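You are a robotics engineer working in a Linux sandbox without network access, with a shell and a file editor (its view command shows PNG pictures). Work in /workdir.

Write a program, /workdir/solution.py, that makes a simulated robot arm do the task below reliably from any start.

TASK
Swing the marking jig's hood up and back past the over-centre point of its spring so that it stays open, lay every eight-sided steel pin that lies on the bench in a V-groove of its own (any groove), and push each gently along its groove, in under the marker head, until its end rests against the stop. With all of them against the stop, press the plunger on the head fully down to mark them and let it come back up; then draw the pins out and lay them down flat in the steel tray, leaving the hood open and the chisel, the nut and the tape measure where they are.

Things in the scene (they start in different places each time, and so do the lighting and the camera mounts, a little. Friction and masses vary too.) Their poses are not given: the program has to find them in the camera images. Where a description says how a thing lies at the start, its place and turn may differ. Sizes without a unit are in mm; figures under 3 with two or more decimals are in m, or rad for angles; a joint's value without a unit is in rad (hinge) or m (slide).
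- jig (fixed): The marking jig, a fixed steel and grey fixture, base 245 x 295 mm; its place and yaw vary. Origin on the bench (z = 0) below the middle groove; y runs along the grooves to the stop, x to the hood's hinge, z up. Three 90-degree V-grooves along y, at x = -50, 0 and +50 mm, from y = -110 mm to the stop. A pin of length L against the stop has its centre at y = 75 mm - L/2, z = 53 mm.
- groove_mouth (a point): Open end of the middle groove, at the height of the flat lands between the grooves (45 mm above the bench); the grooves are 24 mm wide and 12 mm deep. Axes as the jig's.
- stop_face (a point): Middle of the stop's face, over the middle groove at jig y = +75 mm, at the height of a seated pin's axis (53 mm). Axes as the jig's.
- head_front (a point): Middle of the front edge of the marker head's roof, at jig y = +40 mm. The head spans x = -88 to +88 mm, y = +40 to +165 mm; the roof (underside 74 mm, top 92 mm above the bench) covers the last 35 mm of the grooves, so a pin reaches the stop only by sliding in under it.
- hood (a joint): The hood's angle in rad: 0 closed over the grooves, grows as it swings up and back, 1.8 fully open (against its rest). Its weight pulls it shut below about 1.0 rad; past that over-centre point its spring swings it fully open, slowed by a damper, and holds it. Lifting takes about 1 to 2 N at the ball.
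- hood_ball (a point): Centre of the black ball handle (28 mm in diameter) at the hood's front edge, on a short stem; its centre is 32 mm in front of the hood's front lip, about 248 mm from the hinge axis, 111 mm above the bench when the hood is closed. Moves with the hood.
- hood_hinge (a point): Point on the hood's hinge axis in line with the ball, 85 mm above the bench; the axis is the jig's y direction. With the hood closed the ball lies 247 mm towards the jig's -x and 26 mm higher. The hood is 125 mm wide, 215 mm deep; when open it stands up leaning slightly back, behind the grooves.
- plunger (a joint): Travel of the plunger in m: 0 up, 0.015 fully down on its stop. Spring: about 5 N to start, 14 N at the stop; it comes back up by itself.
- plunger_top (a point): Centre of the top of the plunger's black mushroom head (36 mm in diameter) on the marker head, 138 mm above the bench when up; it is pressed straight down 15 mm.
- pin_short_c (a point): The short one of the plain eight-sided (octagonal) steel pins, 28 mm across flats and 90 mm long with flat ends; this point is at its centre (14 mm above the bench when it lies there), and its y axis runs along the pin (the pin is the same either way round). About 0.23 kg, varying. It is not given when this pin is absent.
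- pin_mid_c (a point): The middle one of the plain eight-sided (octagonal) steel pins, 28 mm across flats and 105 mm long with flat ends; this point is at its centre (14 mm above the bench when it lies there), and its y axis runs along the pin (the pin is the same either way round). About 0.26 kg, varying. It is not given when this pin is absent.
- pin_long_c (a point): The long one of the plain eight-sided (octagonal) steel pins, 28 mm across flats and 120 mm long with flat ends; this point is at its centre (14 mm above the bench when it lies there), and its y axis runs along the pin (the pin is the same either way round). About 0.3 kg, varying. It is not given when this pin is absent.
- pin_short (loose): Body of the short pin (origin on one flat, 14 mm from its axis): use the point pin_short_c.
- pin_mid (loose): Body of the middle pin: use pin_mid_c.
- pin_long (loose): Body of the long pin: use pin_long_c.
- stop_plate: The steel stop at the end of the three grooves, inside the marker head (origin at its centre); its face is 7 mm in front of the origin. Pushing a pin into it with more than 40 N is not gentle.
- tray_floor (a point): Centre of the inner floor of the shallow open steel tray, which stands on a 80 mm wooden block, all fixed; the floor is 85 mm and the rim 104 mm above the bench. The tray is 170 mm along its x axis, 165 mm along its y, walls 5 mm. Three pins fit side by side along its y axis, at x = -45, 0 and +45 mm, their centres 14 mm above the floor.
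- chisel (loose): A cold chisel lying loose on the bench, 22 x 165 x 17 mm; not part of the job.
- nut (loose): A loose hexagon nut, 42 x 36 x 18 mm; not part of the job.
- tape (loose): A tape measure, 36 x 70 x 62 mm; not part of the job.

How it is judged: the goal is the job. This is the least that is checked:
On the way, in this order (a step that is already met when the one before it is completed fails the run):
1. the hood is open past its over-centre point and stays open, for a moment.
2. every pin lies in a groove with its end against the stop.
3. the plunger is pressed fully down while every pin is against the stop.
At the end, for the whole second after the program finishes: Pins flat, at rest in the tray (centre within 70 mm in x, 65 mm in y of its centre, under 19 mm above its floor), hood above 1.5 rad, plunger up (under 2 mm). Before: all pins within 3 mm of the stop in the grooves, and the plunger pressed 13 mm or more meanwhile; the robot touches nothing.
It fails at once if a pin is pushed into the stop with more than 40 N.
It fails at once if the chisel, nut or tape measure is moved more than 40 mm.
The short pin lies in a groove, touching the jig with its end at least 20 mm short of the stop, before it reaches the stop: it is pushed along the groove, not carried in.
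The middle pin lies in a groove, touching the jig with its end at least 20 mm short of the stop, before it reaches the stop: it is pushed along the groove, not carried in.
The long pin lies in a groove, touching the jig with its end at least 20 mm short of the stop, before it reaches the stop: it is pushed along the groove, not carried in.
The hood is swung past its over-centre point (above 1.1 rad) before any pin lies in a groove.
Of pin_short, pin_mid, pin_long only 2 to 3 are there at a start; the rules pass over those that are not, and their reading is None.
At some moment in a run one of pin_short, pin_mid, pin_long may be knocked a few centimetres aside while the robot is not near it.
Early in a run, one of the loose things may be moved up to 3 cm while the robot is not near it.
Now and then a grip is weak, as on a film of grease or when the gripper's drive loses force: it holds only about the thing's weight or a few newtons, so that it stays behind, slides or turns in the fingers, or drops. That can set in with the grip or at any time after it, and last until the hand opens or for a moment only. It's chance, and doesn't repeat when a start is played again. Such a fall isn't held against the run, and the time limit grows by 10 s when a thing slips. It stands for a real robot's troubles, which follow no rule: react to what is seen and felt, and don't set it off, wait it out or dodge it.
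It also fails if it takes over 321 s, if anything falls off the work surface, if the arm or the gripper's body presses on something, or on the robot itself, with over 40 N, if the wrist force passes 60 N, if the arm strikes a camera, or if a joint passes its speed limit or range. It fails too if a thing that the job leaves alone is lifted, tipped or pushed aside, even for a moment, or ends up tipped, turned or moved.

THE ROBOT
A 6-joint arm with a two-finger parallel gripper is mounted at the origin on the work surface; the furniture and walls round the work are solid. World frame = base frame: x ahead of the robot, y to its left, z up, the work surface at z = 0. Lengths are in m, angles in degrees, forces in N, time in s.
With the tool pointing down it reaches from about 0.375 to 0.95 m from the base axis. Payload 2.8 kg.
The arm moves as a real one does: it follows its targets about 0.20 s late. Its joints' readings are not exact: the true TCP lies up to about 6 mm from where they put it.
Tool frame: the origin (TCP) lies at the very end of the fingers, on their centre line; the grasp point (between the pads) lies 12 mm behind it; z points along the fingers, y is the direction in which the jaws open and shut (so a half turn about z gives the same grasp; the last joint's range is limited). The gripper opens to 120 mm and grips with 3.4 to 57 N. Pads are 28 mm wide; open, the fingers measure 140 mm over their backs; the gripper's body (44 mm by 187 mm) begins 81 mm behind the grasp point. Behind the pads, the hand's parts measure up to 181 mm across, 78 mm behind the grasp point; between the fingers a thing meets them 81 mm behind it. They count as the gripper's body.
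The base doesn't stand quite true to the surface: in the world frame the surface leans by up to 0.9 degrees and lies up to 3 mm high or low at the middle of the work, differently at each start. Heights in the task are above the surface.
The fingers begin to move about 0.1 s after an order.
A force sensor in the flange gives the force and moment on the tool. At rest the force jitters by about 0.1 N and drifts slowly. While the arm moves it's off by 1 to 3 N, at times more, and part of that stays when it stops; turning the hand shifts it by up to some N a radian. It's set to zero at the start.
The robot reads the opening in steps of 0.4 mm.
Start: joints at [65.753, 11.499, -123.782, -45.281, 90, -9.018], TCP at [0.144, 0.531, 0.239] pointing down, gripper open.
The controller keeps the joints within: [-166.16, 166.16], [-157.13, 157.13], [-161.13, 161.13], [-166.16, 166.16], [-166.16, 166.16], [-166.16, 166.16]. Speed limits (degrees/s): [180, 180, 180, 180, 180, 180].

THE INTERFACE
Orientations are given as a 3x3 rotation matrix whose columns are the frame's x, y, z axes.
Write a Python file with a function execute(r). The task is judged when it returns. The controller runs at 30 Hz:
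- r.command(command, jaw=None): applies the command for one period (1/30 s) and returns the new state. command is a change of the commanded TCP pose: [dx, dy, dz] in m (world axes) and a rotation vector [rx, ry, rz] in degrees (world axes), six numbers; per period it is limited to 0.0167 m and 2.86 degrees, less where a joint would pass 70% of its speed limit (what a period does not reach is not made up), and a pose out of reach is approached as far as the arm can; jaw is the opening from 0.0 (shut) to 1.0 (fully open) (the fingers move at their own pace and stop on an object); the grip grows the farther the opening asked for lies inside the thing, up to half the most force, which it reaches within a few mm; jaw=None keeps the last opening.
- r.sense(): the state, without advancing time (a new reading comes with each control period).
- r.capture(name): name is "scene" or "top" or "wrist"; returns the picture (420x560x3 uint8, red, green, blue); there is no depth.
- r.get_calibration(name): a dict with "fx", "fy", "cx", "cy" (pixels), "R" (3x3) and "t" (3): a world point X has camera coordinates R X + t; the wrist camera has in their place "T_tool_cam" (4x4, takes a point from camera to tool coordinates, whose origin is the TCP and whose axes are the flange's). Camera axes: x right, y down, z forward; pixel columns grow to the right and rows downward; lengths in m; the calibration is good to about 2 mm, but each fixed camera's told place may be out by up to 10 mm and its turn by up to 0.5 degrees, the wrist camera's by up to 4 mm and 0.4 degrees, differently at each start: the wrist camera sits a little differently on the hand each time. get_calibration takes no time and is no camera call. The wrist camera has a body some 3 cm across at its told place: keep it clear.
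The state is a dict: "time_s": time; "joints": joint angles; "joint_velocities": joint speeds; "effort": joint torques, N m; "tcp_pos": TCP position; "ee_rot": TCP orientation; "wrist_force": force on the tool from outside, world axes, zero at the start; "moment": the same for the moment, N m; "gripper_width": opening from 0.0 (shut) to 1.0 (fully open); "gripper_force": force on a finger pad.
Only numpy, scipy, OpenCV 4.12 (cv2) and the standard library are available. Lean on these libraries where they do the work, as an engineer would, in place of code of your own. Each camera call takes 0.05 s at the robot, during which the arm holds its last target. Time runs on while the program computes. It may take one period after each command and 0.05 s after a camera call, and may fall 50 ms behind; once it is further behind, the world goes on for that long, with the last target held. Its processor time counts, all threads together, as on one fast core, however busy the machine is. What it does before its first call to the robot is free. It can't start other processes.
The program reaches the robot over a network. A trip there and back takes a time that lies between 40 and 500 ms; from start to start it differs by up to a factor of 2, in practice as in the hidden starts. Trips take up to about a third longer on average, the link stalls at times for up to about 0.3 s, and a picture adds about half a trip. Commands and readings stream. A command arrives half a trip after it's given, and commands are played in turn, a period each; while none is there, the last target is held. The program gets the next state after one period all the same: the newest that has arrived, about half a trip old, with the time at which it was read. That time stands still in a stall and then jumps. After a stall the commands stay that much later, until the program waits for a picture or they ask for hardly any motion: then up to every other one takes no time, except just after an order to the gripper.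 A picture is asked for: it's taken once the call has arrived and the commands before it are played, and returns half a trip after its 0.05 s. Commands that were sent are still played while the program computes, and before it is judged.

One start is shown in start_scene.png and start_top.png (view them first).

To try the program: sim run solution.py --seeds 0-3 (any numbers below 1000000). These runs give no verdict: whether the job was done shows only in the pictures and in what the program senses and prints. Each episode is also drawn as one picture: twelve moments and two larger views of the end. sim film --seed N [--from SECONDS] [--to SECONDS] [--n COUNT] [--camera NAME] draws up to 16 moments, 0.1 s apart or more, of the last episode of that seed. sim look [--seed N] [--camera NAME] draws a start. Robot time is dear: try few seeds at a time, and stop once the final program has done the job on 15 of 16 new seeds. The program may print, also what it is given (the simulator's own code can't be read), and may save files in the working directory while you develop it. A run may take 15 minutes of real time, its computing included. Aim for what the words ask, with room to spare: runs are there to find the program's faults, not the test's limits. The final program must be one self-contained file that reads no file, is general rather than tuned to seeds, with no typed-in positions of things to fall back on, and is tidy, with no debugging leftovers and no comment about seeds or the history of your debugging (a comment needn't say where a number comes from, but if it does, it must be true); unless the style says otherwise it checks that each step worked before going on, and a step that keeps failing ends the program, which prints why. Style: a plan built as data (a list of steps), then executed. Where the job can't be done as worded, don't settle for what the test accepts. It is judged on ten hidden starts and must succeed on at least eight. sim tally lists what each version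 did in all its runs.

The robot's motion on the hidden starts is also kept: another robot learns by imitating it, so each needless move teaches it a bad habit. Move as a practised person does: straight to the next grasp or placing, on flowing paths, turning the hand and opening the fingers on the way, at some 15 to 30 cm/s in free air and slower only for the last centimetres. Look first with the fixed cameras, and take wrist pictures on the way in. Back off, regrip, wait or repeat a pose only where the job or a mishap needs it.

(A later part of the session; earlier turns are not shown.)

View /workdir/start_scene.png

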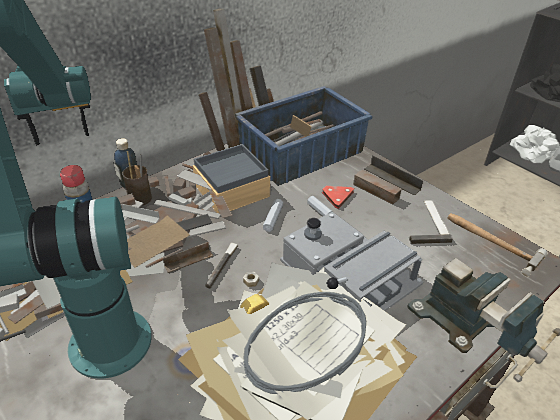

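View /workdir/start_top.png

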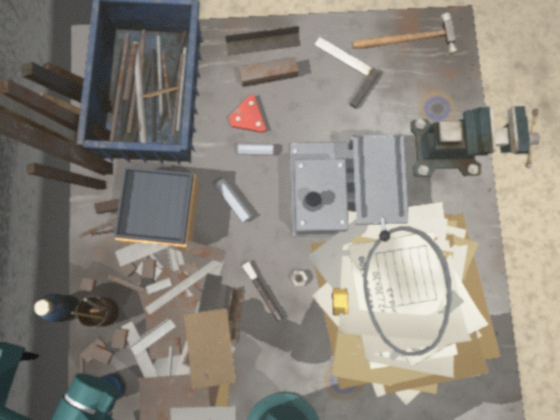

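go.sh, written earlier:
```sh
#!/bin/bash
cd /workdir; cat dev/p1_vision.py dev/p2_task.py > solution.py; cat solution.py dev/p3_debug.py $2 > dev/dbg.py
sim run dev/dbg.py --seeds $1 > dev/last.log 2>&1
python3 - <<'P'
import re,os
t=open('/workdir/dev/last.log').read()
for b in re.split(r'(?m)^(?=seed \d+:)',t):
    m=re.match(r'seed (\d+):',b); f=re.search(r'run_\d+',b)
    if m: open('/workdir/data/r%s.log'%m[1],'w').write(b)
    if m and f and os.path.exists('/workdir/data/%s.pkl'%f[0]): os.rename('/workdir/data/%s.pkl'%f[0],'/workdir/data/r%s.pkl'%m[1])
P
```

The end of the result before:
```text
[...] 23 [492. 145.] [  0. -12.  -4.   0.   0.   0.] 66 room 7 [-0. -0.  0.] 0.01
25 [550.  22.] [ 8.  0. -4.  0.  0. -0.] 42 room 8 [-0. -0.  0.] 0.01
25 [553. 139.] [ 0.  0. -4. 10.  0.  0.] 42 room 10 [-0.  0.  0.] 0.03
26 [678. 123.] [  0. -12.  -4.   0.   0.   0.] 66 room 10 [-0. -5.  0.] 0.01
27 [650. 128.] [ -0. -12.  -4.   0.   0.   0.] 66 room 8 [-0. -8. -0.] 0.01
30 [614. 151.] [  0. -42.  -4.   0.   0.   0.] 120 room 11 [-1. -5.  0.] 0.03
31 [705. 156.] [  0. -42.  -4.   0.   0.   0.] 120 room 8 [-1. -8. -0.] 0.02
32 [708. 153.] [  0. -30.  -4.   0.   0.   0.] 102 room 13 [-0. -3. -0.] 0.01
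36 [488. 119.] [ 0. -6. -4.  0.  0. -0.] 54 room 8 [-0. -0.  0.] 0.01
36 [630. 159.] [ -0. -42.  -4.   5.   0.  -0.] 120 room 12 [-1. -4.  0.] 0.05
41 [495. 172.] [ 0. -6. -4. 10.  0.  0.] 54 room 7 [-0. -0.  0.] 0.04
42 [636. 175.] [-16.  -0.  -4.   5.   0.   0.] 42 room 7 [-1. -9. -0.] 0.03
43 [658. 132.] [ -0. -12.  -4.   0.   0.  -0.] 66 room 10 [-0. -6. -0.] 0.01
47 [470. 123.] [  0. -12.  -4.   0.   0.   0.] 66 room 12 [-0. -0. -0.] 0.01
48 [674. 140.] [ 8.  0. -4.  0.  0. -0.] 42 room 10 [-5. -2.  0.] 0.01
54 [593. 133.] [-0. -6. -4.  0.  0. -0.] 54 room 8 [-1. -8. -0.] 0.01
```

```bash
cd /workdir/dev; python3 - <<'E'
from ed import *
v("GROOVES = mm(0, -50, 50)","GROOVES = mm(50, 0, -50)  # by choice for the short, the middle and the long pin")
t("    grip: np.ndarray = None","    groove: float = None  # the x of the groove it is meant for\n    grip: np.ndarray = None")
t("        self.hood = 0.0\n        self.pins","        self.jig_from_above = self.jig  # in the top camera's own, slightly wrong, frame\n        self.hood = 0.0\n        self.pins")
t("""    def hood_angle(self, view):
        angles = np.arange(0, HOOD_OPEN + 0.05, 0.02)
        matches = view.match(HOOD, np.array([hood_pose(self.scene.jig, a) for a in angles]), 5)
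        return angles[matches.argmax()]

""","")
v("def calibrate_wrist",'''def hood_angle(view, jig):
    angles = np.arange(0, HOOD_OPEN + 0.05, 0.02)
    return angles[view.match(HOOD, np.array([hood_pose(jig, a) for a in angles]), 5).argmax()]


def calibrate_wrist''')
t.s=t.s.replace("self.hood_angle(arm.look())","hood_angle(arm.look(), scene.jig)")
t("(3, 0.5, 2, 1, tilt, 0.3)","(3, 0.5, 2, 4, tilt, 0.3)")
t.block("    def lay(self","        arm.follow([Waypoint(shifted(goal, up * (0.035",'''    def lay(self, pin, place, floor, opening):
        """Lowers the held pin to place by feel and lets go; floor is the level the fingertips could touch."""
        arm, up = self.arm, self.scene.jig[:3, 2]
        goal = pin.hand_for(place)
        tips = local(place, apply(goal, mm((-14, 0, 0), (14, 0, 0))))[:, 2].min()
        goal = shifted(goal, up * max(floor - tips, 0))
        hanging = abs((goal @ pin.grip)[:3, 0] @ up) * pin.length / 2
        zero = arm.force
''')
t("""        return np.outer((-1, 1), (self.length / 2, PIN_RADIUS, PIN_RADIUS))
""",'''        return np.outer((-1, 1), (self.length / 2, PIN_RADIUS, PIN_RADIUS))

    def hand_for(self, place):
        """The hand's pose that brings the held pin to place, as level as the hand can make it."""
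        tilt = np.degrees(np.arcsin(self.grip[2, 0]))
        pitch = np.clip(tilt, -35, 35) if abs(tilt) > 3 else 0
        return place @ FACE_DOWN @ pose(rotation=turn("y", pitch)) @ pose(-self.grip[:3, 3] * (1, 0, 1))
''')
t.block("    def in_groove(self, index","        lengths = self.lengths_for(pin)\n        longest",'''    def in_groove(self, pin, y):
        """A pin's pose in its groove, with its centre at y and its axis pointing away from the stop."""
        return self.scene.jig @ pose((pin.groove, y, SEATED_Z), turn("z", -90))

    def longest(self, pin):
        return pin.length if pin.seen_whole else max(self.lengths_for(pin))

    def lay_in_groove(self, index):
        """Lays the pin in a free groove, just clear of the marker head's roof."""
        scene, pin = self.scene, self.scene.pins[index]
        laid = scene.pins[:index]
        choice = GROOVES[PIN_LENGTHS.index(self.longest(pin))]
        pin.groove = min((x for x in GROOVES if all(x != other.groove for other in laid)), key=lambda x: abs(x - choice))
        y = ROOF_Y - 0.011 - self.longest(pin) + pin.length / 2
        self.travel(shifted(pin.hand_for(self.in_groove(pin, y)), 0.085 * UP), held=pin)
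        view = self.look_at_held(pin)
        for other in laid:
            view.cover(apply(other.pose, box_corners(other.box)))
        jig, match = align(view, OPEN_JIG, scene.jig @ nudges(span(3, 1.5), span(3, 1.5)), (2, 2, 2, 0.2, 0.2, 0.3))
        if match > 0.3:
            for other in laid:
                other.pose = jig @ np.linalg.inv(scene.jig) @ other.pose
            scene.jig = jig
        self.lay(pin, self.in_groove(pin, y), LAND_Z - SEATED_Z, NARROW)

    def push_to_stop(self, index):
        """Pushes on the pin's tail with the shut fingers until the stop is felt, which also measures the pin."""
        arm, scene, pin = self.arm, self.scene, self.scene.pins[index]

        def behind(tail_y):
            return hand_at(scene.jig, (pin.groove, tail_y - PAD_HALF_WIDTH, LAND_Z + 0.005), -90)

''')
t("longest = pin.length if pin.seen_whole else max(lengths)","longest = self.longest(pin)")
t("self.in_groove(index, STOP_Y","self.in_groove(pin, STOP_Y")
t.block("    def lay_in_tray","# ---------------------------------------------------------------- the plan",'''    def draw_out(self, index):
        """Takes a marked pin, unless it is the last one and has ended up flat in the tray."""
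        scene, pin = self.scene, self.scene.pins[index]
        if pin.known == "lost":
            self.search(pin)
        if not (scene.in_tray(pin) and (pin.laid or all(map(scene.in_tray, scene.others(pin))))):
            self.take(index)

    def lay_in_tray(self, index):
        """Lays the pin in the first free place: side by side, the outer ones first."""
        scene, pin = self.scene, self.scene.pins[index]
        if pin.known != "held":
            return
        yaw = min((-180, -90, 0, 90), key=lambda a: abs(heading(scene.tray) + a - heading(scene.jig) + 90))
        opening = 34 * MM
        across = (45, -45, 0) if len(scene.pins) > 2 else (28, -28, 45, -45, 0)
        places = pose(rotation=turn("z", yaw)) @ nudges(y=across, z=[(TRAY_FLOOR_Z + PIN_RADIUS) / MM])
        footprint = surface_points(np.outer((-1, 1), (pin.length / 2, opening / 2 + 0.01, 0.001)), 0.01)
        room = scene.room(scene.tray @ places, footprint, scene.others(pin))
        if room.max() < -0.001:
            raise Mishap("there is no free place in the tray")
        place = places[np.argmax(np.minimum(room, 0.001))]
        self.travel(shifted(pin.hand_for(scene.tray @ place), 0.065 * UP), held=pin)
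        view = self.look_at_held(pin)
        if not any(other.laid for other in scene.pins):
            tray, match = align(view, TRAY, scene.tray @ nudges(span(14, 2), span(14, 2), span(4, 2)), (4, 4, 3, 0.3, 0.3, 1))
            if match < 0.4:
                raise Mishap("the wrist camera does not show the tray")
            scene.tray = tray
        self.lay(pin, scene.tray @ place, -PIN_RADIUS, opening)
        pin.laid = True
        self.leave_upwards(0.145)

    def inspect(self):
        """A last look, with the hand lifted clear: every pin flat in the tray, the hood still open."""
        arm, scene = self.arm, self.scene
        last = self.departure[-1].pose if self.departure else arm.target
        self.travel(pose(scene.at_height(last[:3, 3], 0.2), last[:3, :3]), 0.11)
        view = arm.look()
        for pin in scene.pins:
            pin.pose, match = align(view, pin_edges(pin.length), pin.pose @ nudges(span(8, 2), span(4, 2)), (3, 2, 2, 0.3, 2, 2))
            if match < 0.4 or not scene.in_tray(pin):
                pin.known, pin.laid = "lost", False
                raise Mishap("a pin does not lie flat in the tray")
        if hood_angle(arm.look_from_above(), scene.jig_from_above) < 1.5:
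            raise Mishap("the hood is no longer open")


''')
t("    groove: float","    laid: bool = False  # whether it has been laid in the tray\n    groove: float")
t("[Step(Job.take, pin), Step(Job.lay_in_tray, pin, 1)]","[Step(Job.draw_out, pin), Step(Job.lay_in_tray, pin, 1)]")
t("[Step(Job.inspect)]","[Step(Job.inspect, back=6)]")
d=Ed('p3_debug.py')
d("wrap(Job,'hood_angle',","wrap(G,'hood_angle',")
d("'OPEN_JIG','TRAY')","'OPEN_JIG','TRAY','CRATE')")
d("take lay_in_groove","take draw_out lay_in_groove")
E
./go.sh 3,13,14,31; grep -v "cpu 0.0[0-9]$" last.log | head -0; cat > brief.sh <<'E'
#!/bin/bash
grep -E "^seed|peaks|Done|Stopped|^    [a-z_]+( \(pin .\))?: |Error|line [0-9]" ${1:-last.log} | grep -v drawn | sed 's/(forces smoothed.*limit)//'
E
chmod +x brief.sh; ./brief.sh; grep -E "seed|grasp|grip|CRATE|feel|hood " last.log | cut -c1-120
```

```text
seed 3: ran (94.58 s, 7.45 s of it while the program computed)
  peaks : {'wrist_N': 40.01, 'joint_speed': 0.31}
    draw_out (pin 1): the hand met something on its way.
    draw_out (pin 1): the fingers did not close on it.
    draw_out (pin 1): the fingers did not close on it.
    draw_out (pin 1): the fingers did not close on it.
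    draw_out (pin 1): the fingers did not close on it.
    Stopped: this step failed 5 times.
seed 13: ran (86.26 s, 12.31 s of it while the program computed)
  peaks : {'wrist_N': 30.68, 'joint_speed': 0.49}
    push_to_stop (pin 2): the hand met something on its way.
    take (pin 2): the pin is not where it was.
    take (pin 2): the fingers did not close on it.
    take (pin 2): the fingers did not close on it.
    take (pin 2): the pin is not where it was.
    take (pin 2): the pin is not where it was.
    Stopped: this step failed 5 times.
seed 14: ran (107.41 s, 2.05 s of it while the program computed)
  peaks : {'wrist_N': 30.6, 'joint_speed': 0.62}
    Done: 3 pins marked and laid in the tray.
seed 31: ran (59.71 s, 2.52 s of it while the program computed)
  peaks : {'wrist_N': 51.93, 'joint_speed': 0.45}
    take (pin 3): the hand met something on its way.
    take (pin 3): the hand met something on its way.
    take (pin 3): the hand met something on its way.
    take (pin 3): the hand met something on its way.
    take (pin 3): the hand met something on its way.
    Stopped: this step failed 5 times.
seed 3: ran (94.58 s, 7.45 s of it while the program computed)
       0.0   align CRATE [650.6 208.4   0.    0.   -0.   -3.3] 0.86 cpu 0.02
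      10.6   hood 1.46
      10.6 open_hood done ()
      13.1   grasp (array([ -0.,   0.,  -4.,   0.,   0., 180.]), np.float64(0.042)) cpu 0.00
      18.0   grip [ 0.7 -0.2 -5.7  0.6  0.1 -0. ]
      20.3   feel [ 50.  -15.3  48.1] [-5.8 -0.9  3.7]
      24.1   feel [ 50.3 -29.2  50.3] [ 0.1 -9.9 -2.2]
      26.8   grasp (array([ -0.,  -0.,  -4.,   0.,   0., 180.]), np.float64(0.042)) cpu 0.00
      31.9   grip [-0.7  0.1 -4.   0.4 -0.2  0.1]
      34.2   feel [-49.7 -32.2  50. ] [-4.3 -1.   1.7]
      38.1   feel [-49.7 -58.6  50.3] [-1.  -9.7 -2.4]
      41.2   align CRATE [648.3 213.1  -6.6  -0.   -0.5  -3.3] 0.58 cpu 0.36
      41.2   grasp (array([-16.,  42.,  -4.,   5.,   0., 180.]), np.float64(0.12)) cpu 0.47
      47.6   grip [-16.    0.   -0.2   0.    0.    0. ]
      51.4   feel [  0.5 -40.1  48.4] [-4.2 -1.8  1.9]
      55.1   feel [  0.2 -43.1  50.3] [ -0.5 -10.3  -2.5]
      58.3   feel [-19.5 124.7 136.8] [-4.7 -1.   5. ]
      60.7   feel [-19.2 124.7 121.9] [-13.6   1.6  18.4]
      60.8   grasp (array([ 8.,  0., -4.,  0.,  0.,  0.]), np.float64(0.038)) cpu 0.01
      70.9   grasp (array([  0.,   0.,  -4.,   0.,   0., 180.]), np.float64(0.038)) cpu 0.00
      77.3   grasp (array([ -0.,  12.,  -4.,   0.,   0., 180.]), np.float64(0.062)) cpu 0.01
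      84.2   grasp (array([  0.,  -0.,  -4.,   0.,   0., 180.]), np.float64(0.038)) cpu 0.00
      90.8   grasp (array([  0.,   0.,  -4.,   0.,   0., 180.]), np.float64(0.038)) cpu 0.00
seed 13: ran (86.26 s, 12.31 s of it while the program computed)
       0.0   align CRATE [662.9 221.9   0.    0.   -0.   -3.8] 0.87 cpu 0.04
      10.5   hood 1.5
      10.5 open_hood done ()
      17.1   grasp (array([ 0., -0., -4.,  0.,  0., -0.]), np.float64(0.042)) cpu 0.00
      22.6   grip [-0.6 -0.  -2.2  0.3 -1.  -0. ]
      25.6   feel [ 49.9 -17.3  49.1] [0.3 2.1 4.4]
      29.5   feel [ 50.3 -28.6  50. ] [ 4.6 -7.9 -1.9]
      32.6   align CRATE [650.6 212.8  -6.7  -0.    0.4  -3.4] 0.50 cpu 0.40
      32.6   grasp (array([  0.,  30.,  -4.,   0., -15., 180.]), np.float64(0.102)) cpu 0.12
      38.1   grip [ -0.2   0.1  -3.2  -0.9 -15.5  -0.1]
      41.2   feel [  0.4 -25.1  48.5] [0.5 3.5 3.2]
      62.6   grasp (array([  0.,  -6.,  -4.,   0.,   0., 180.]), np.float64(0.05)) cpu 0.01
      69.6   grasp (array([  0.,   0.,  -4.,   0.,   0., 180.]), np.float64(0.038)) cpu 0.00
seed 14: ran (107.41 s, 2.05 s of it while the program computed)
       0.0   align CRATE [647.8 227.6  -0.   -0.    0.   -3.1] 0.87 cpu 0.02
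      10.8   hood 1.62
      10.8 open_hood done ()
      17.8   grasp (array([  0.,   0.,  -3.,  10.,   0., 180.]), np.float64(0.06)) cpu 0.03
      23.5   grip [-1.3  0.2 -1.7 -8.9 -0.   0. ]
      26.6   feel [-49.8 -47.5  49.4] [-1.9  2.4  4.8]
      33.2   feel [-49.7 -28.4  50.3] [ 1.5 -6.4 -2.5]
      36.0   grasp (array([  0.,  -0.,  -4.,   0.,   0., 180.]), np.float64(0.042)) cpu 0.00
      41.2   grip [20.1 -0.  -6.  -0.1 -0.   0.1]
      43.1   feel [  0.  -11.9  50.9] [-3.3  1.6  4.5]
      47.2   feel [  0.  -58.2  50. ] [ 1.7 -6.1 -2. ]
      50.2   align CRATE [648.9 213.2  -3.    0.    0.3  -3.4] 0.30 cpu 0.21
      50.2   grasp (array([  0.,   0.,  -4.,  10.,   0., 180.]), np.float64(0.042)) cpu 0.02
      55.6   grip [-0.9  0.1 -3.3 -9.  -0.5  0.1]
      58.2   feel [ 50.2 -24.7  49.2] [-2.5  2.3  3.6]
      62.1   feel [ 50.1 -43.4  50.1] [ 1.8 -6.6 -1.4]
      65.4   feel [-19.5 124.6 136.1] [-3.   1.5  5. ]
      68.0   feel [-19.2 124.4 121.2] [-12.5   3.8  18.9]
      68.1   grasp (array([ 8.,  0., -4., -0.,  0.,  0.]), np.float64(0.038)) cpu 0.01
      75.0   grip [-5.7  0.  -2.5  0.3 -0.   0.1]
      79.1   feel ('tray', array([46.4, -5.7, 91. ])) [-0.5  0.2  4.2]
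      79.4   grasp (array([ 0.,  0., -4., -0.,  0.,  0.]), np.float64(0.038)) cpu 0.00
      87.4   grip [-0.8 -0.  -4.7  0.5 -0.1  0. ]
      91.3   feel ('tray', array([-43.9,  -1. ,  89.1])) [-0.9  0.6  2.6]
      91.6   grasp (array([ 0., -0., -4., -0.,  0.,  0.]), np.float64(0.038)) cpu 0.00
      99.6   grip [ 3.2 -0.1 -5.   1.   0.  -0.1]
     103.3   feel ('tray', array([ 1.2,  3. , 89.3])) [-0.7  0.1  2.6]
     105.2   hood 1.8
seed 31: ran (59.71 s, 2.52 s of it while the program computed)
       0.0   align CRATE [664.5 221.7   0.    0.   -0.   -3.6] 0.82 cpu 0.02
      10.4   hood 1.6
      10.4 open_hood done ()
      13.8   grasp (array([  0.,   0.,  -4.,   0.,   0., 180.]), np.float64(0.042)) cpu 0.00
      18.7   grip [-0.2 -0.1 -5.9  0.7 -0.4  0. ]
      20.9   feel [ 50.  -16.6  48.3] [-6.5 -0.8  4.8]
      24.5   feel [ 50.1 -28.8  50.2] [ -1.3 -11.4  -1.7]
      27.5   grasp (array([ 0.,  0., -4., -0.,  0.,  0.]), np.float64(0.042)) cpu 0.00
      32.6   grip [ 0.3 -0.  -4.9  0.1  0.2  0.1]
      35.3   feel [  0.1 -23.5  47.2] [-6.4 -0.7  4.7]
      39.0   feel [  0.1 -43.6  50.1] [ -1.3 -10.5  -0.7]
      41.9   align CRATE [648.6 214.2  -0.1   0.4  -0.3  -3.4] 0.33 cpu 0.16
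      41.9   grasp (array([  0.,  42.,  -4.,   5.,   0., 180.]), np.float64(0.12)) cpu 0.03
      46.0   align CRATE [654.5 213.3   0.3   0.4  -0.3  -3.3] 0.30 cpu 0.10
      46.0   grasp (array([  0.,  42.,  -4.,   5.,   0., 180.]), np.float64(0.12)) cpu 0.06
      49.9   align CRATE [644.6 214.3   0.    0.4  -0.3  -3.5] 0.32 cpu 0.20
      49.9   grasp (array([  0.,  42.,  -4.,   5.,   0., 180.]), np.float64(0.12)) cpu 0.07
      53.8   align CRATE [640.4 211.8   0.6   0.4  -0.3  -3.2] 0.30 cpu 0.17
      53.8   grasp (array([ -0.,  42.,  -4.,   5.,   0., 180.]), np.float64(0.12)) cpu 0.06
      57.6   align CRATE [636.6 214.7   0.4   0.4  -0.3  -3.4] 0.31 cpu 0.08
      57.6   grasp (array([ -0.,  42.,  -4.,   5.,   0., 180.]), np.float64(0.12)) cpu 0.05
seed 3 drawn, picture: /workdir/pics/film_84_3.png
seed 13 drawn, picture: /workdir/pics/film_84_13.png
seed 14 drawn, picture: /workdir/pics/film_84_14.png
seed 31 drawn, picture: /workdir/pics/film_84_31.png
```

```bash
cd /workdir/dev && wc -l p1_vision.py p2_task.py p3_debug.py && cat p1_vision.py
```

```bash
cd /workdir/dev && sed -n 1,480p p2_task.py
```

```bash
cd /workdir/dev && sed -n '481,$p' p2_task.py; cat p3_debug.py go.sh brief.sh show.py
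```

```text
  532 p1_vision.py
  762 p2_task.py
   54 p3_debug.py
 1348 total
"""Mark the steel pins in the marking jig and lay them in the tray.

The top camera finds the jig, the tray and the pins that lie in plain sight. The wrist camera,
calibrated on the hand's own outline, refines each pose on the way in by fitting the thing's edges.
Every hard contact (groove, stop, plunger, tray) is made by feel. The job is a list of steps; each
step checks its own result, and is tried again after a mishap.

Lengths are in m unless multiplied by MM; poses are 4x4 matrices in the robot's base frame.
"""
from collections import Counter, namedtuple
from dataclasses import dataclass
from functools import cache, cached_property
from itertools import product

import cv2
import numpy as np
from scipy import ndimage
from scipy.spatial.transform import Rotation

MM = 1e-3
UP = np.array([0.0, 0.0, 1.0])


class Mishap(Exception):
    """A step did not have its effect; it may be tried again."""


# ---------------------------------------------------------------- geometry

def mm(*values):
    return np.array(values, float) * MM


def pose(position=(0, 0, 0), rotation=np.eye(3)):
    T = np.eye(4)
    T[:3, :3], T[:3, 3] = rotation, position
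    return T


def turn(axes, degrees):
    return Rotation.from_euler(axes, degrees, degrees=True).as_matrix()


def apply(T, points):
    return np.asarray(points) @ T[:3, :3].T + T[:3, 3]


def apply_each(poses, points):
    return points @ poses[:, :3, :3].transpose(0, 2, 1) + poses[:, None, :3, 3]


def local(T, points):
    return (np.asarray(points) - T[:3, 3]) @ T[:3, :3]


def heading(T):
    return np.degrees(np.arctan2(T[1, 0], T[0, 0]))


def nudges(x=(0,), y=(0,), z=(0,), pitch=(0,), yaw=(0,)):
    """Every combination of the given shifts (mm) and turns (degrees), as a stack of poses."""
    grid = np.stack(np.meshgrid(x, y, z, pitch, yaw, indexing="ij"), -1).reshape(-1, 5).astype(float)
    T = np.tile(np.eye(4), (len(grid), 1, 1))
    T[:, :3, 3], T[:, :3, :3] = grid[:, :3] * MM, turn("yz", grid[:, 3:])
    return T


def span(limit, step):
    return np.arange(-limit, limit + step / 2, step)


def line(*corners):
    """Segments joining corners given in mm."""
    corners = mm(*corners)
    return np.stack([corners[:-1], corners[1:]], 1)


def rectangle(x0, x1, y0, y1, z):
    return line((x0, y0, z), (x1, y0, z), (x1, y1, z), (x0, y1, z), (x0, y0, z))


def circle(x, y, z, radius):
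    return line(*[(x + radius * np.cos(a), y + radius * np.sin(a), z) for a in np.linspace(0, 2 * np.pi, 11)])


def box_corners(box):
    return np.array(list(product(*np.transpose(box))))


def box_distance(box, points):
    """Distance of points from a box (low corner, high corner), negative inside it."""
    x, y, z = (abs(points[..., i] - (low + high) / 2) - (high - low) / 2 for i, (low, high) in enumerate(zip(*box)))
    outside = np.sqrt(np.maximum(x, 0) ** 2 + np.maximum(y, 0) ** 2 + np.maximum(z, 0) ** 2)
    return outside + np.minimum(np.maximum(np.maximum(x, y), z), 0)


class Edges:
    """Points spread along a thing's edges, in its own frame, and the solid boxes that can hide them."""

    def __init__(self, segments, spacing, solids=()):
        points, directions = [], []
        for a, b in np.concatenate(segments):
            length = np.linalg.norm(b - a)
            n = max(1, round(length / spacing))
            points.append(a + np.outer((np.arange(n) + 0.5) / n, b - a))
            directions.append(np.tile((b - a) / length, (n, 1)))
        self.points, self.directions, self.solids = np.vstack(points), np.vstack(directions), solids

    def visible(self, eyes):
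        """Which points are seen from each eye; the eyes lie close together."""
        seen = np.ones(len(self.points), bool)
        ray = eyes.mean(0) - self.points + 1e-9
        for low, high in self.solids:
            a, b = (low + 2 * MM - self.points) / ray, (high - 2 * MM - self.points) / ray
            enter, leave = np.minimum(a, b).max(1), np.maximum(a, b).min(1)
            seen &= (leave < enter) | (leave < 0)
        return np.tile(seen, (len(eyes), 1))


# ---------------------------------------------------------------- the things

PIN_LENGTHS = tuple(mm(90, 105, 120))
PIN_RADIUS = 14 * MM
FLAT_NORMALS = np.array([(0, np.cos(a), np.sin(a)) for a in np.radians(np.arange(0, 360, 45))])
PIN_CORNERS = (FLAT_NORMALS + np.roll(FLAT_NORMALS, -1, 0)) * PIN_RADIUS / (1 + np.sqrt(0.5))


class PinEdges(Edges):
    """The edges of a pin whose axis is x and which rests on a flat."""

    def __init__(self, length, sides=True, ends=True):
        end = np.array([length / 2, 0, 0])
        rim = np.stack([np.roll(PIN_CORNERS, 1, 0), PIN_CORNERS], 1)
        parts = (sides * [Edges([np.stack([PIN_CORNERS - end, PIN_CORNERS + end], 1)], length / 10)]
                 + ends * [Edges([rim - end, rim + end], 5 * MM)])
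        self.length = length
        self.points = np.vstack([part.points for part in parts])
        self.directions = np.vstack([part.directions for part in parts])
        self.normals = np.vstack([FLAT_NORMALS, (1, 0, 0), (-1, 0, 0)])
        self.offsets = np.r_[np.full(8, PIN_RADIUS), length / 2, length / 2]
        self.touches = (abs(self.points @ self.normals.T - self.offsets) < 1e-6).astype(np.float32)

    def visible(self, eyes):
        return (eyes @ self.normals.T > self.offsets).astype(np.float32) @ self.touches.T > 0


pin_edges = cache(PinEdges)

GROOVES = mm(50, 0, -50)  # by choice for the short, the middle and the long pin
LAND_Z, SEATED_Z, ROOF_Y, STOP_Y = mm(45, 53, 40, 75)
HINGE, BALL, PLUNGER = mm(139, -40, 85), mm(-108, -40, 111), mm(-20, 125, 138)
PLUNGER_TRAVEL = 15 * MM
HOOD_OPEN = 1.8
BASE_BOX = mm((-95, -122, 0), (150, 173, 12))
BLOCK_BOX = mm((-74, -110, 0), (74, 75, 45))
HEAD_BOX = mm((-88, 40, 0), (88, 165, 92))
PLUNGER_BOX = mm((-38, 107, 92), (-2, 143, 138))
HINGE_BOX = mm((130, -108, 0), (150, 28, 94))
HOOD_BOXES = mm((-76, -103, 86), (139, 23, 99)), mm((-77, -103, 76), (-71, 23, 94)), mm((-122, -54, 94), (-76, -26, 125))
BEHIND_HINGE = mm((139, -106, 85), (200, 26, 300))
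RIBS = (-90, -82), (2, 10)

HEAD_LINES = [rectangle(-87.5, 87.5, 40.5, 164.5, 91.5), rectangle(-95, 150, -121.5, 172.5, 11),
              circle(-20, 125, 135, 18), *(circle(x, y, 95, 5.5) for x, y in product((-70, 70), (55, 150)))]
HOOD_LINES = [line((139, -102.5, 93), (-76, -102.5, 93), (-76, 22.5, 93), (139, 22.5, 93))]
RIB_LINES = [rectangle(-61, 139, *rib, 98) for rib in RIBS]
GROOVE_LINES = [line((x, -110, 45), (x, 40, 45)) for x in (-74, -62, -38, -12, 12, 38, 62, 74)]
MOUTH_LINES = [line((a, -110, 45), (b, -110, 45)) for a, b in ((-74, -62), (-38, -12), (12, 38), (62, 74))]
SHUT_JIG = Edges(HEAD_LINES + HOOD_LINES + RIB_LINES + [circle(-108, -40, 111, 14)], 8 * MM,
                 (HEAD_BOX, BLOCK_BOX, mm((-76, -103, 78), (139, 23, 94))))
OPEN_JIG = Edges(HEAD_LINES + GROOVE_LINES + MOUTH_LINES, 6 * MM, (HEAD_BOX, BLOCK_BOX, HINGE_BOX, BEHIND_HINGE))
HOOD = Edges(HOOD_LINES + [line((-76, -102.5, 77), (-76, 22.5, 77))], 6 * MM)

TRAY_FLOOR_Z, TRAY_RIM_Z = mm(85, 104)
TRAY_BOX = mm((-91, -89, 0), (91, 89, 104))
TRAY_SOLIDS = [mm((-91, -89, 0), (91, 89, 80)), mm((-85, -82.5, 75), (85, 82.5, 85)),
               mm((-85, -82.5, 75), (-80, 82.5, 104)), mm((80, -82.5, 75), (85, 82.5, 104)),
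               mm((-85, -82.5, 75), (85, -77.5, 104)), mm((-85, 77.5, 75), (85, 82.5, 104))]
TRAY = Edges([rectangle(-85, 85, -82.5, 82.5, 104), rectangle(-80, 80, -77.5, 77.5, 104),
              rectangle(-80, 80, -77.5, 77.5, 85), rectangle(-85, 85, -82.5, 82.5, 80)], 8 * MM, TRAY_SOLIDS)
# The blue crate that stands beside the pins; its origin is under the nearest corner of its rim.
CRATE_BOX = mm((0, 0, 0), (385, 260, 156))
CRATE = Edges([line((300, 0, 155), (0, 0, 155), (0, 260, 155), (300, 260, 155)),
               line((300, 18, 155), (18, 18, 155), (18, 242, 155), (300, 242, 155))], 8 * MM)
PIN_AREA = mm((320, -120, -100), (820, 300, 100))


def hood_pose(jig, angle):
    """Carries points of the shut hood (jig frame) to their place when it is swung up by angle (rad)."""
    return jig @ pose(HINGE, turn("y", np.degrees(angle))) @ pose(-HINGE)


def hand_edges(opening):
    """The hand's outline as the wrist camera sees it, in the tool frame."""
    half, lines = opening / MM / 2, [line((18.6, -50, -97.5), (18.6, 10, -97.5))]
    for side in (-1, 1):
        lines += [line((14, side * (half + 3), -0.7), (14, side * (half + 8.3), -0.7)),
                  line((14, side * (half + 9.3), -0.7), (14.2, side * (half + 11.6), -80.8)),
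                  line((14.2, side * (half + 14), -80.8), (14.2, side * (half + 28), -80.8)),
                  line((-12.8, side * (half + 0.6), -3), (-12.8, side * (half + 0.6), -40))]
    return Edges(lines, 2.5 * MM)


def hand_boxes(opening):
    """The fingers, their carriers and the gripper's body, in the tool frame."""
    half = opening / MM / 2
    return [mm((-14, half, -81), (14, half + 11, 0)), mm((-14, -half - 11, -81), (14, -half, 0)),
            mm((-14, half, -95), (14, half + 31, -81)), mm((-14, -half - 31, -95), (14, -half, -81)),
            mm((-22, -93.5, -130), (18.6, 93.5, -97))]


# ---------------------------------------------------------------- pictures

class View:
    """A picture and the pose of the camera that took it."""

    BINS = 12

    def __init__(self, image, lens, camera):
        self.image = image.astype(np.float32)
        self.K = np.array([[lens["fx"], 0, lens["cx"]], [0, lens["fy"], lens["cy"]], [0, 0, 1]])
        self.camera = camera
        self.clear = np.zeros(image.shape[:2], np.uint8)
        self.clear[3:-3, 3:-3] = 1

    @property
    def eye(self):
        return self.camera[:3, 3]

    def homogeneous(self, vectors):
        return vectors @ (self.camera[:3, :3] @ self.K.T)

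    def project(self, points):
        h = self.homogeneous(points - self.eye)
        return h[..., :2] / np.maximum(h[..., 2:], 1e-3)

    def pixel(self, uv):
        """Flat index of the nearest pixel."""
        rows, cols = self.clear.shape
        return (np.clip(uv[..., 1] + 0.5, 0, rows - 1).astype(np.int32) * cols
                + np.clip(uv[..., 0] + 0.5, 0, cols - 1).astype(np.int32))

    def cover(self, points):
        """Ignores from now on the part of the picture that a convex body with these corners covers."""
        hull = cv2.convexHull(np.clip(self.project(points), -4000, 4000).round().astype(np.int32))
        cv2.fillConvexPoly(self.clear, hull, 0)
        cv2.polylines(self.clear, [hull], True, 0, 5)

    @cached_property
    def logs(self):
        """Logarithms of the colours, with the highlights that the camera compresses spread out again."""
        knee = np.clip((self.image - 205) / 50, 0, 0.96)
        return np.log(cv2.GaussianBlur(self.image + 50 * (np.arctanh(knee) - knee), (0, 0), 0.7) + 12)

    @cached_property
    def brightness(self):
        return cv2.transform(self.logs, np.full((1, 3), 1 / 3))

    @cached_property
    def blueness(self):
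        """Blue against red, zero for the bench. Steel is bluer than the bench, in light and in shadow."""
        ratio = cv2.GaussianBlur(self.logs[..., 2] - self.logs[..., 0], (0, 0), 1.0)
        counts, bins = np.histogram(ratio[::3, ::3][self.image[::3, ::3, 1] > 70], 60, (-0.2, 0.1))
        return ratio - np.float32(bins[ndimage.gaussian_filter1d(counts, 2).argmax()])

    @cached_property
    def steel(self):
        """From -1 (warmer than the bench) to 1 (the colour of steel)."""
        return np.clip(cv2.GaussianBlur(self.blueness, (0, 0), 2) / 0.025 - 1, -1, 1)

    @cached_property
    def edge_distance(self):
        """For each edge direction, every pixel's distance from the nearest edge that runs that way."""
        slopes = [[cv2.Sobel(c, cv2.CV_32F, dx, 1 - dx, scale=gain / 8) for dx in (1, 0)]
                  for c, gain in ((self.brightness, 1), (self.blueness, 1.5))]
        first = cv2.magnitude(*slopes[0]) > cv2.magnitude(*slopes[1])
        gx, gy = (np.where(first, a, b) for a, b in zip(*slopes))
        edge = cv2.Canny(*((g * 1e4).astype(np.int16) for g in (gx, gy)), 70, 130, L2gradient=True) > 0
        cos2, sin2 = (cv2.GaussianBlur(m, (0, 0), 1)[edge] for m in (gy * gy - gx * gx, -2 * gx * gy))
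        direction = np.arctan2(sin2, cos2) / (2 * np.pi) * self.BINS
        maps = []
        for k in range(self.BINS):
            gaps = np.ones(edge.shape, np.uint8)
            gaps[edge] = abs((direction - k + self.BINS / 2) % self.BINS - self.BINS / 2) > 1
            maps.append(cv2.distanceTransform(gaps, cv2.DIST_L2, 3))
        return np.stack(maps)

    def closeness(self, h, along, tolerance):
        """For homogeneous points and edge directions: 1 on such an edge, falling to 0; and the pixels."""
        uv = h[..., :2] / np.maximum(h[..., 2:], 1e-3)
        tangent = along[..., :2] - uv * along[..., 2:]
        k = np.rint(np.arctan2(tangent[..., 1], tangent[..., 0]) * (self.BINS / np.pi)).astype(np.int32)
        pixel = self.pixel(uv)
        distance = self.edge_distance.take(k % self.BINS * self.clear.size + pixel)
        return np.maximum(1 - (distance / tolerance) ** 2, 0), pixel

    def match(self, edges, poses, tolerance):
        """For each pose, the share of the thing's visible edges that the picture shows."""
        R, t = poses[:, :3, :3], poses[:, :3, 3]
        to_image = self.homogeneous(R.transpose(0, 2, 1)).astype(np.float32)
        h = edges.points.astype(np.float32) @ to_image + self.homogeneous(t - self.eye).astype(np.float32)[:, None]
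        near, pixel = self.closeness(h, edges.directions.astype(np.float32) @ to_image, tolerance)
        facing = edges.visible(np.einsum("nij,ni->nj", R, self.eye - t))
        seen = facing & (self.clear.take(pixel) > 0)
        return (near * seen).sum(1) / (0.8 * seen.sum(1) + 0.2 * facing.sum(1))

    @cached_property
    def channels(self):
        r, g, b = cv2.split(self.image)
        return cv2.merge([(r + g + b) / 3, cv2.GaussianBlur(2 * (b - r), (0, 0), 0.7)])

    def measure(self, edges, T, reach):
        """Looks across each visible edge for its image: the points, their pixels and the normals there."""
        uv = self.project(apply(T, edges.points))
        tangent = self.project(apply(T, edges.points + edges.directions * MM)) - uv
        tangent /= np.linalg.norm(tangent, axis=1, keepdims=True) + 1e-9
        normal = tangent[:, ::-1] * (1, -1)
        steps = span(reach + 1, 0.5)
        profile = np.mean([cv2.remap(self.channels, np.float32((uv + side * tangent)[:, None] + steps[:, None] * normal[:, None]),
                                     None, cv2.INTER_LINEAR) for side in (-1.5, 0, 1.5)], 0)
        slope = np.linalg.norm(profile[:, 2:] - profile[:, :-2], axis=2)
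        contrast = (slope / (profile[:, 1:-1, 0] + 10))[:, 1:-1]
        left, mid, right, steps = slope[:, :-2], slope[:, 1:-1], slope[:, 2:], steps[2:-2]
        peak = (mid >= left) & (mid > right) & (contrast > 0.012)
        merit = peak * np.sqrt(np.minimum(contrast, 0.1)) * np.exp(-(steps / reach) ** 2)
        at = np.arange(len(uv)), merit.argmax(1)
        shift = 0.25 * (left[at] - right[at]) / np.minimum(left[at] - 2 * mid[at] + right[at], -1e-6)
        found = uv + (steps[at[1]] + np.clip(shift, -0.25, 0.25))[:, None] * normal
        keep = (merit[at] > 0) & edges.visible(local(T, self.eye)[None])[0] & (self.clear.take(self.pixel(uv)) > 0)
        return edges.points[keep], found[keep], normal[keep]


def fit(views, edges, start, spread, reaches=(4, 2.5, 1.5)):
    """Refines a pose on the edges in the pictures; spread is how far it may be out (3 in mm, 3 in degrees)."""
    def moved(x):
        x = x * spread
        return start @ pose(x[:3] * MM, cv2.Rodrigues(np.radians(x[3:]))[0])

    x = np.zeros(6)
    for reach in reaches:
        poses = np.array([moved(x + step) for step in np.vstack([np.zeros(6), 0.1 * np.eye(6)])])
        errors = []
        for view in views:
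            points, found, normal = view.measure(edges, poses[0], reach)
            errors.append(((view.project(apply_each(poses, points)) - found) * normal).sum(2))
        errors = np.hstack(errors)
        jacobian = (errors[1:] - errors[0]).T / 0.1
        at_start = errors[0] - jacobian @ x
        for _ in range(5):
            weighted = jacobian.T / (1 + ((at_start + jacobian @ x) / (reach / 2)) ** 2) ** 2
            x = np.linalg.solve(weighted @ jacobian + np.eye(6), -weighted @ at_start)
    return moved(x)


def align(view, edges, guesses, spread):
    """The best of the guessed poses, refined, and how well it matches."""
    T = fit([view], edges, guesses[view.match(edges, guesses, 5).argmax()], spread)
    return T, view.match(edges, T[None], 2.5)[0]


def hood_angle(view, jig):
    angles = np.arange(0, HOOD_OPEN + 0.05, 0.02)
    return angles[view.match(HOOD, np.array([hood_pose(jig, a) for a in angles]), 5).argmax()]


def calibrate_wrist(image, lens, opening):
    """The wrist camera's pose in the tool frame, corrected so that the hand appears where it is."""
    told = np.array(lens["T_tool_cam"])
    view = View(image, lens, np.eye(4))
    edges = hand_edges(opening)
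    edges.points, edges.directions = local(told, edges.points), edges.directions @ told[:3, :3]
    error, _ = align(view, edges, nudges(span(5, 1), span(5, 1), span(4, 2)), (2, 2, 2, 0.2, 0.2, 0.2))
    return told @ np.linalg.inv(error)


# ---------------------------------------------------------------- finding things from above

class Map:
    """The area in front of the robot as a level map, onto which the top picture is laid out."""

    CORNER, SIZE = np.array([0.2, -0.5]), np.array([0.75, 1.05])

    def __init__(self, view, height, cell):
        self.cell = cell
        x, y = np.meshgrid(*(np.arange(0, size, cell) for size in self.SIZE))
        self.points = np.dstack([x + self.CORNER[0], y + self.CORNER[1], np.full_like(x, height)])
        self.pixels = view.project(self.points).astype(np.float32)

    def of(self, channel):
        return cv2.remap(channel, self.pixels, None, cv2.INTER_LINEAR, borderMode=cv2.BORDER_REPLICATE)

    def locate(self, feature, patches, yaws):
        """The pose at which a pattern of (outline, value) patches is most like the feature map."""
        half = int(max(np.linalg.norm(o[..., :2], axis=-1).max() for o, _ in patches) / self.cell) + 3
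        feature = cv2.copyMakeBorder(self.of(feature), *[half] * 4, cv2.BORDER_CONSTANT)
        best = -np.inf, None
        for yaw in yaws:
            pattern = np.zeros((2 * half + 1,) * 2, np.float32)
            for outline, value in patches:
                corners = (outline[:, 0] @ turn("z", yaw).T)[:, :2] / self.cell + half
                cv2.fillPoly(pattern, [np.int32(corners * 16)], value, shift=4)
            _, score, _, (col, row) = cv2.minMaxLoc(cv2.matchTemplate(feature, pattern, cv2.TM_CCORR))
            if score > best[0]:
                best = score, pose(self.points[row, col] * (1, 1, 0), turn("z", yaw))
        return best[1]


def find_jig(top):
    """The jig: light, bluish plates with a dark plunger and a dark ball."""
    light = np.clip((top.brightness - np.median(top.brightness)) / 0.25 + 1, -1, 1)
    feature = np.where(light < -0.9, -1, np.clip(top.blueness / 0.04 - 1, 0, 1) * np.maximum(light, 0))
    patches = [(rectangle(-110, 165, -125, 190, 0), -0.7), (rectangle(-88, 142, -103, 168, 0), 1),
               (rectangle(-88, 142, 22, 40, 0), 0), (circle(-20, 125, 0, 22), -3), (circle(-108, -40, 0, 15), -3)]
    rough = Map(top, 0.092, 6 * MM).locate(np.float32(feature), patches, range(0, 360, 6))
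    guesses = rough @ nudges(span(12, 3), span(12, 3), yaw=span(6, 1.5))
    return align(top, SHUT_JIG, guesses, (5, 5, 0.1, 0.01, 0.01, 2))


def find_tray(top):
    """The tray: a dull square of steel on a block of wood."""
    feature = np.clip(top.blueness / 0.05, -1, 1) * (top.brightness < np.median(top.brightness) + 0.2)
    patches = [(rectangle(-101, 101, -99, 99, 0), -2.5), (rectangle(-85, 85, -83, 83, 0), 1)]
    rough = Map(top, 0.095, 4 * MM).locate(np.float32(feature), patches, range(-45, 45, 5))
    guesses = rough @ nudges(span(8, 2), span(8, 2), yaw=span(4, 1))
    return align(top, TRAY, guesses, (5, 5, 0.1, 0.01, 0.01, 2))


def find_crate(top):
    """The crate: a deep blue rim."""
    feature = np.clip(top.blueness / 0.2 - 1, -1, 1)
    patches = [(rectangle(-25, 200, -45, 200, 0), -0.5), (rectangle(-25, 200, -15, 200, 0), 0),
               (rectangle(0, 200, 0, 200, 0), 1), (rectangle(18, 200, 18, 200, 0), 0)]
    rough = Map(top, 0.155, 6 * MM).locate(feature, patches, range(-20, 21, 4))
    guesses = rough @ nudges(span(21, 3), span(21, 3), yaw=span(4, 2))
    return align(top, CRATE, guesses, (5, 5, 0.1, 0.01, 0.01, 2))


def find_plain_pins(top, on_free_bench):
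    """Poses of the pins that lie in plain sight: light, bluish bars of the right size."""
    area = Map(top, PIN_RADIUS + 5 * MM, 1.5 * MM)
    blueness, brightness = area.of(top.blueness), area.of(top.brightness)
    lift = [c - cv2.blur(cv2.morphologyEx(c, cv2.MORPH_OPEN, np.ones((29, 29))), (9, 9)) for c in (blueness, brightness)]
    steel = (blueness > 0) & (cv2.dilate(blueness, np.ones((5, 5))) < 0.2)
    pins = []
    for level in np.geomspace(0.018, 0.085, 10):
        mask = np.uint8((lift[0] + 0.03 * np.minimum(lift[1], 0.4) > level) & steel)
        contours, _ = cv2.findContours(cv2.morphologyEx(mask, cv2.MORPH_OPEN, np.ones((5, 5))),
                                       cv2.RETR_EXTERNAL, cv2.CHAIN_APPROX_SIMPLE)
        for contour in contours:
            middle, (a, b), angle = cv2.minAreaRect(contour)
            length, width = max(a, b) * area.cell, min(a, b) * area.cell
            centre = np.r_[area.CORNER + np.array(middle) * area.cell, PIN_RADIUS]
            if (0.08 < length < 0.13 and 0.022 < width < 0.037 and cv2.contourArea(contour) > 0.83 * a * b
                    and on_free_bench(centre) and all(np.linalg.norm(centre - T[:3, 3]) > 0.02 for T in pins)):
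                pins.append(pose(centre, turn("z", angle if a > b else angle + 90)))
    return pins


# ---------------------------------------------------------------- finding pins with the wrist camera

Sighting = namedtuple("Sighting", "score pose length")


def pin_score(views, length, poses, tolerance):
    """How much like a pin each pose looks: mostly its edges, and a little the colour along it.

    In a single view the sides and the ends must both show, since many things have long straight edges.
    """
    axis = poses[:, None, :3, 3] + np.linspace(-0.4, 0.4, 7)[:, None] * length * poses[:, None, :3, 0]
    total = 0
    for view in views:
        if len(views) == 1:
            match = np.sqrt(view.match(pin_edges(length, ends=False), poses, tolerance)
                            * view.match(pin_edges(length, sides=False), poses, tolerance))
        else:
            match = view.match(pin_edges(length), poses, tolerance)
        pixel = view.pixel(view.project(axis))
        total = total + match + 0.15 * ((view.steel.take(pixel) * view.clear.take(pixel)).mean(1) - 1)
    return total / len(views)


def sweep(view, centre, radius):
    """Level poses round centre whose long edges match best; the place along the axis is rough."""
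    yaws, across, along = np.arange(0, 180, 3), span(radius, 2 * MM), span(radius + 0.042, 6 * MM)
    R = turn("z", yaws)
    lines = centre + across[:, None] * R[:, None, :, 1]
    eyes = (view.eye - lines) @ R
    facing = eyes @ FLAT_NORMALS.T > PIN_RADIUS
    direction = np.broadcast_to(view.homogeneous(R[:, None, :, 0]), lines.shape).astype(np.float32)
    steps = np.float32(along)[:, None]
    total = np.zeros((*lines.shape[:2], len(along)), np.float32)
    edges_seen = facing | np.roll(facing, -1, 2)
    for corner, seen in zip(PIN_CORNERS, edges_seen.transpose(2, 0, 1)):
        start = np.float32(view.homogeneous(lines + (R @ corner)[:, None] - view.eye)[seen])
        way = direction[seen][:, None]
        near, pixel = view.closeness(start[:, None] + steps * way, way, 3.0)
        total[seen] += np.where(view.clear.take(pixel), near, 0.2)
    h = np.float32(view.homogeneous(lines - view.eye))[:, :, None] + steps * direction[:, :, None]
    pixel = view.pixel(h[..., :2] / np.maximum(h[..., 2:], 1e-3))
    total = total / edges_seen.sum(2)[..., None] + 0.15 * view.steel.take(pixel) * view.clear.take(pixel)
    total = ndimage.uniform_filter1d(total, 15, axis=2, mode="constant")
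    total[:, np.hypot(across[:, None], along) > radius] = -1
    peaks = np.argwhere((total == ndimage.maximum_filter(total, (5, 5, 13))) & (total > 0.15))
    peaks = peaks[np.argsort(-total[tuple(peaks.T)])[:40]]
    return [pose(lines[i, j] + along[k] * R[i, :, 0], R[i]) for i, j, k in peaks]


def axis_gap(T, length, point):
    """Distance of a point from the axis of a pin."""
    x, y, z = local(T, point)
    return np.linalg.norm([max(abs(x) - length / 2, 0), y, z])


def find_pins(views, centre, radius, lengths, possible, count=4, tilt=0.5):
    """Sightings of separate pins lying near centre, best first; possible(pose) rules places out."""
    rough, shifts = [], nudges(span(27, 3), pitch=(0,) if tilt < 5 else span(20, 10))
    for view in views:
        for T in list(filter(possible, sweep(view, centre, radius)))[:count]:
            ray = local(T, view.eye)
            guesses = np.concatenate([T @ pose(ray / ray[2] * dz) @ shifts for dz in mm(-6, -3, 0, 3, 6)])
            for length in lengths:
                scores = pin_score(views, length, guesses, 3.0)
                rough.append(Sighting(scores.max(), guesses[scores.argmax()], length))
    fine = []
    for _, T, length in sorted(rough, key=lambda sighting: -sighting.score)[:count + 2]:
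        T = fit(views, pin_edges(length), T, (4, 4, 3, 0.3, tilt, 3), (3, 1.5))
        fine.append(Sighting(pin_score(views, length, T[None], 2.0)[0], T, length))
    separate = []
    for sighting in sorted(fine, key=lambda sighting: -sighting.score):
        if possible(sighting.pose) and all(axis_gap(s.pose, s.length, sighting.pose[:3, 3]) > 0.024 for s in separate):
            separate.append(sighting)
    return separate
```

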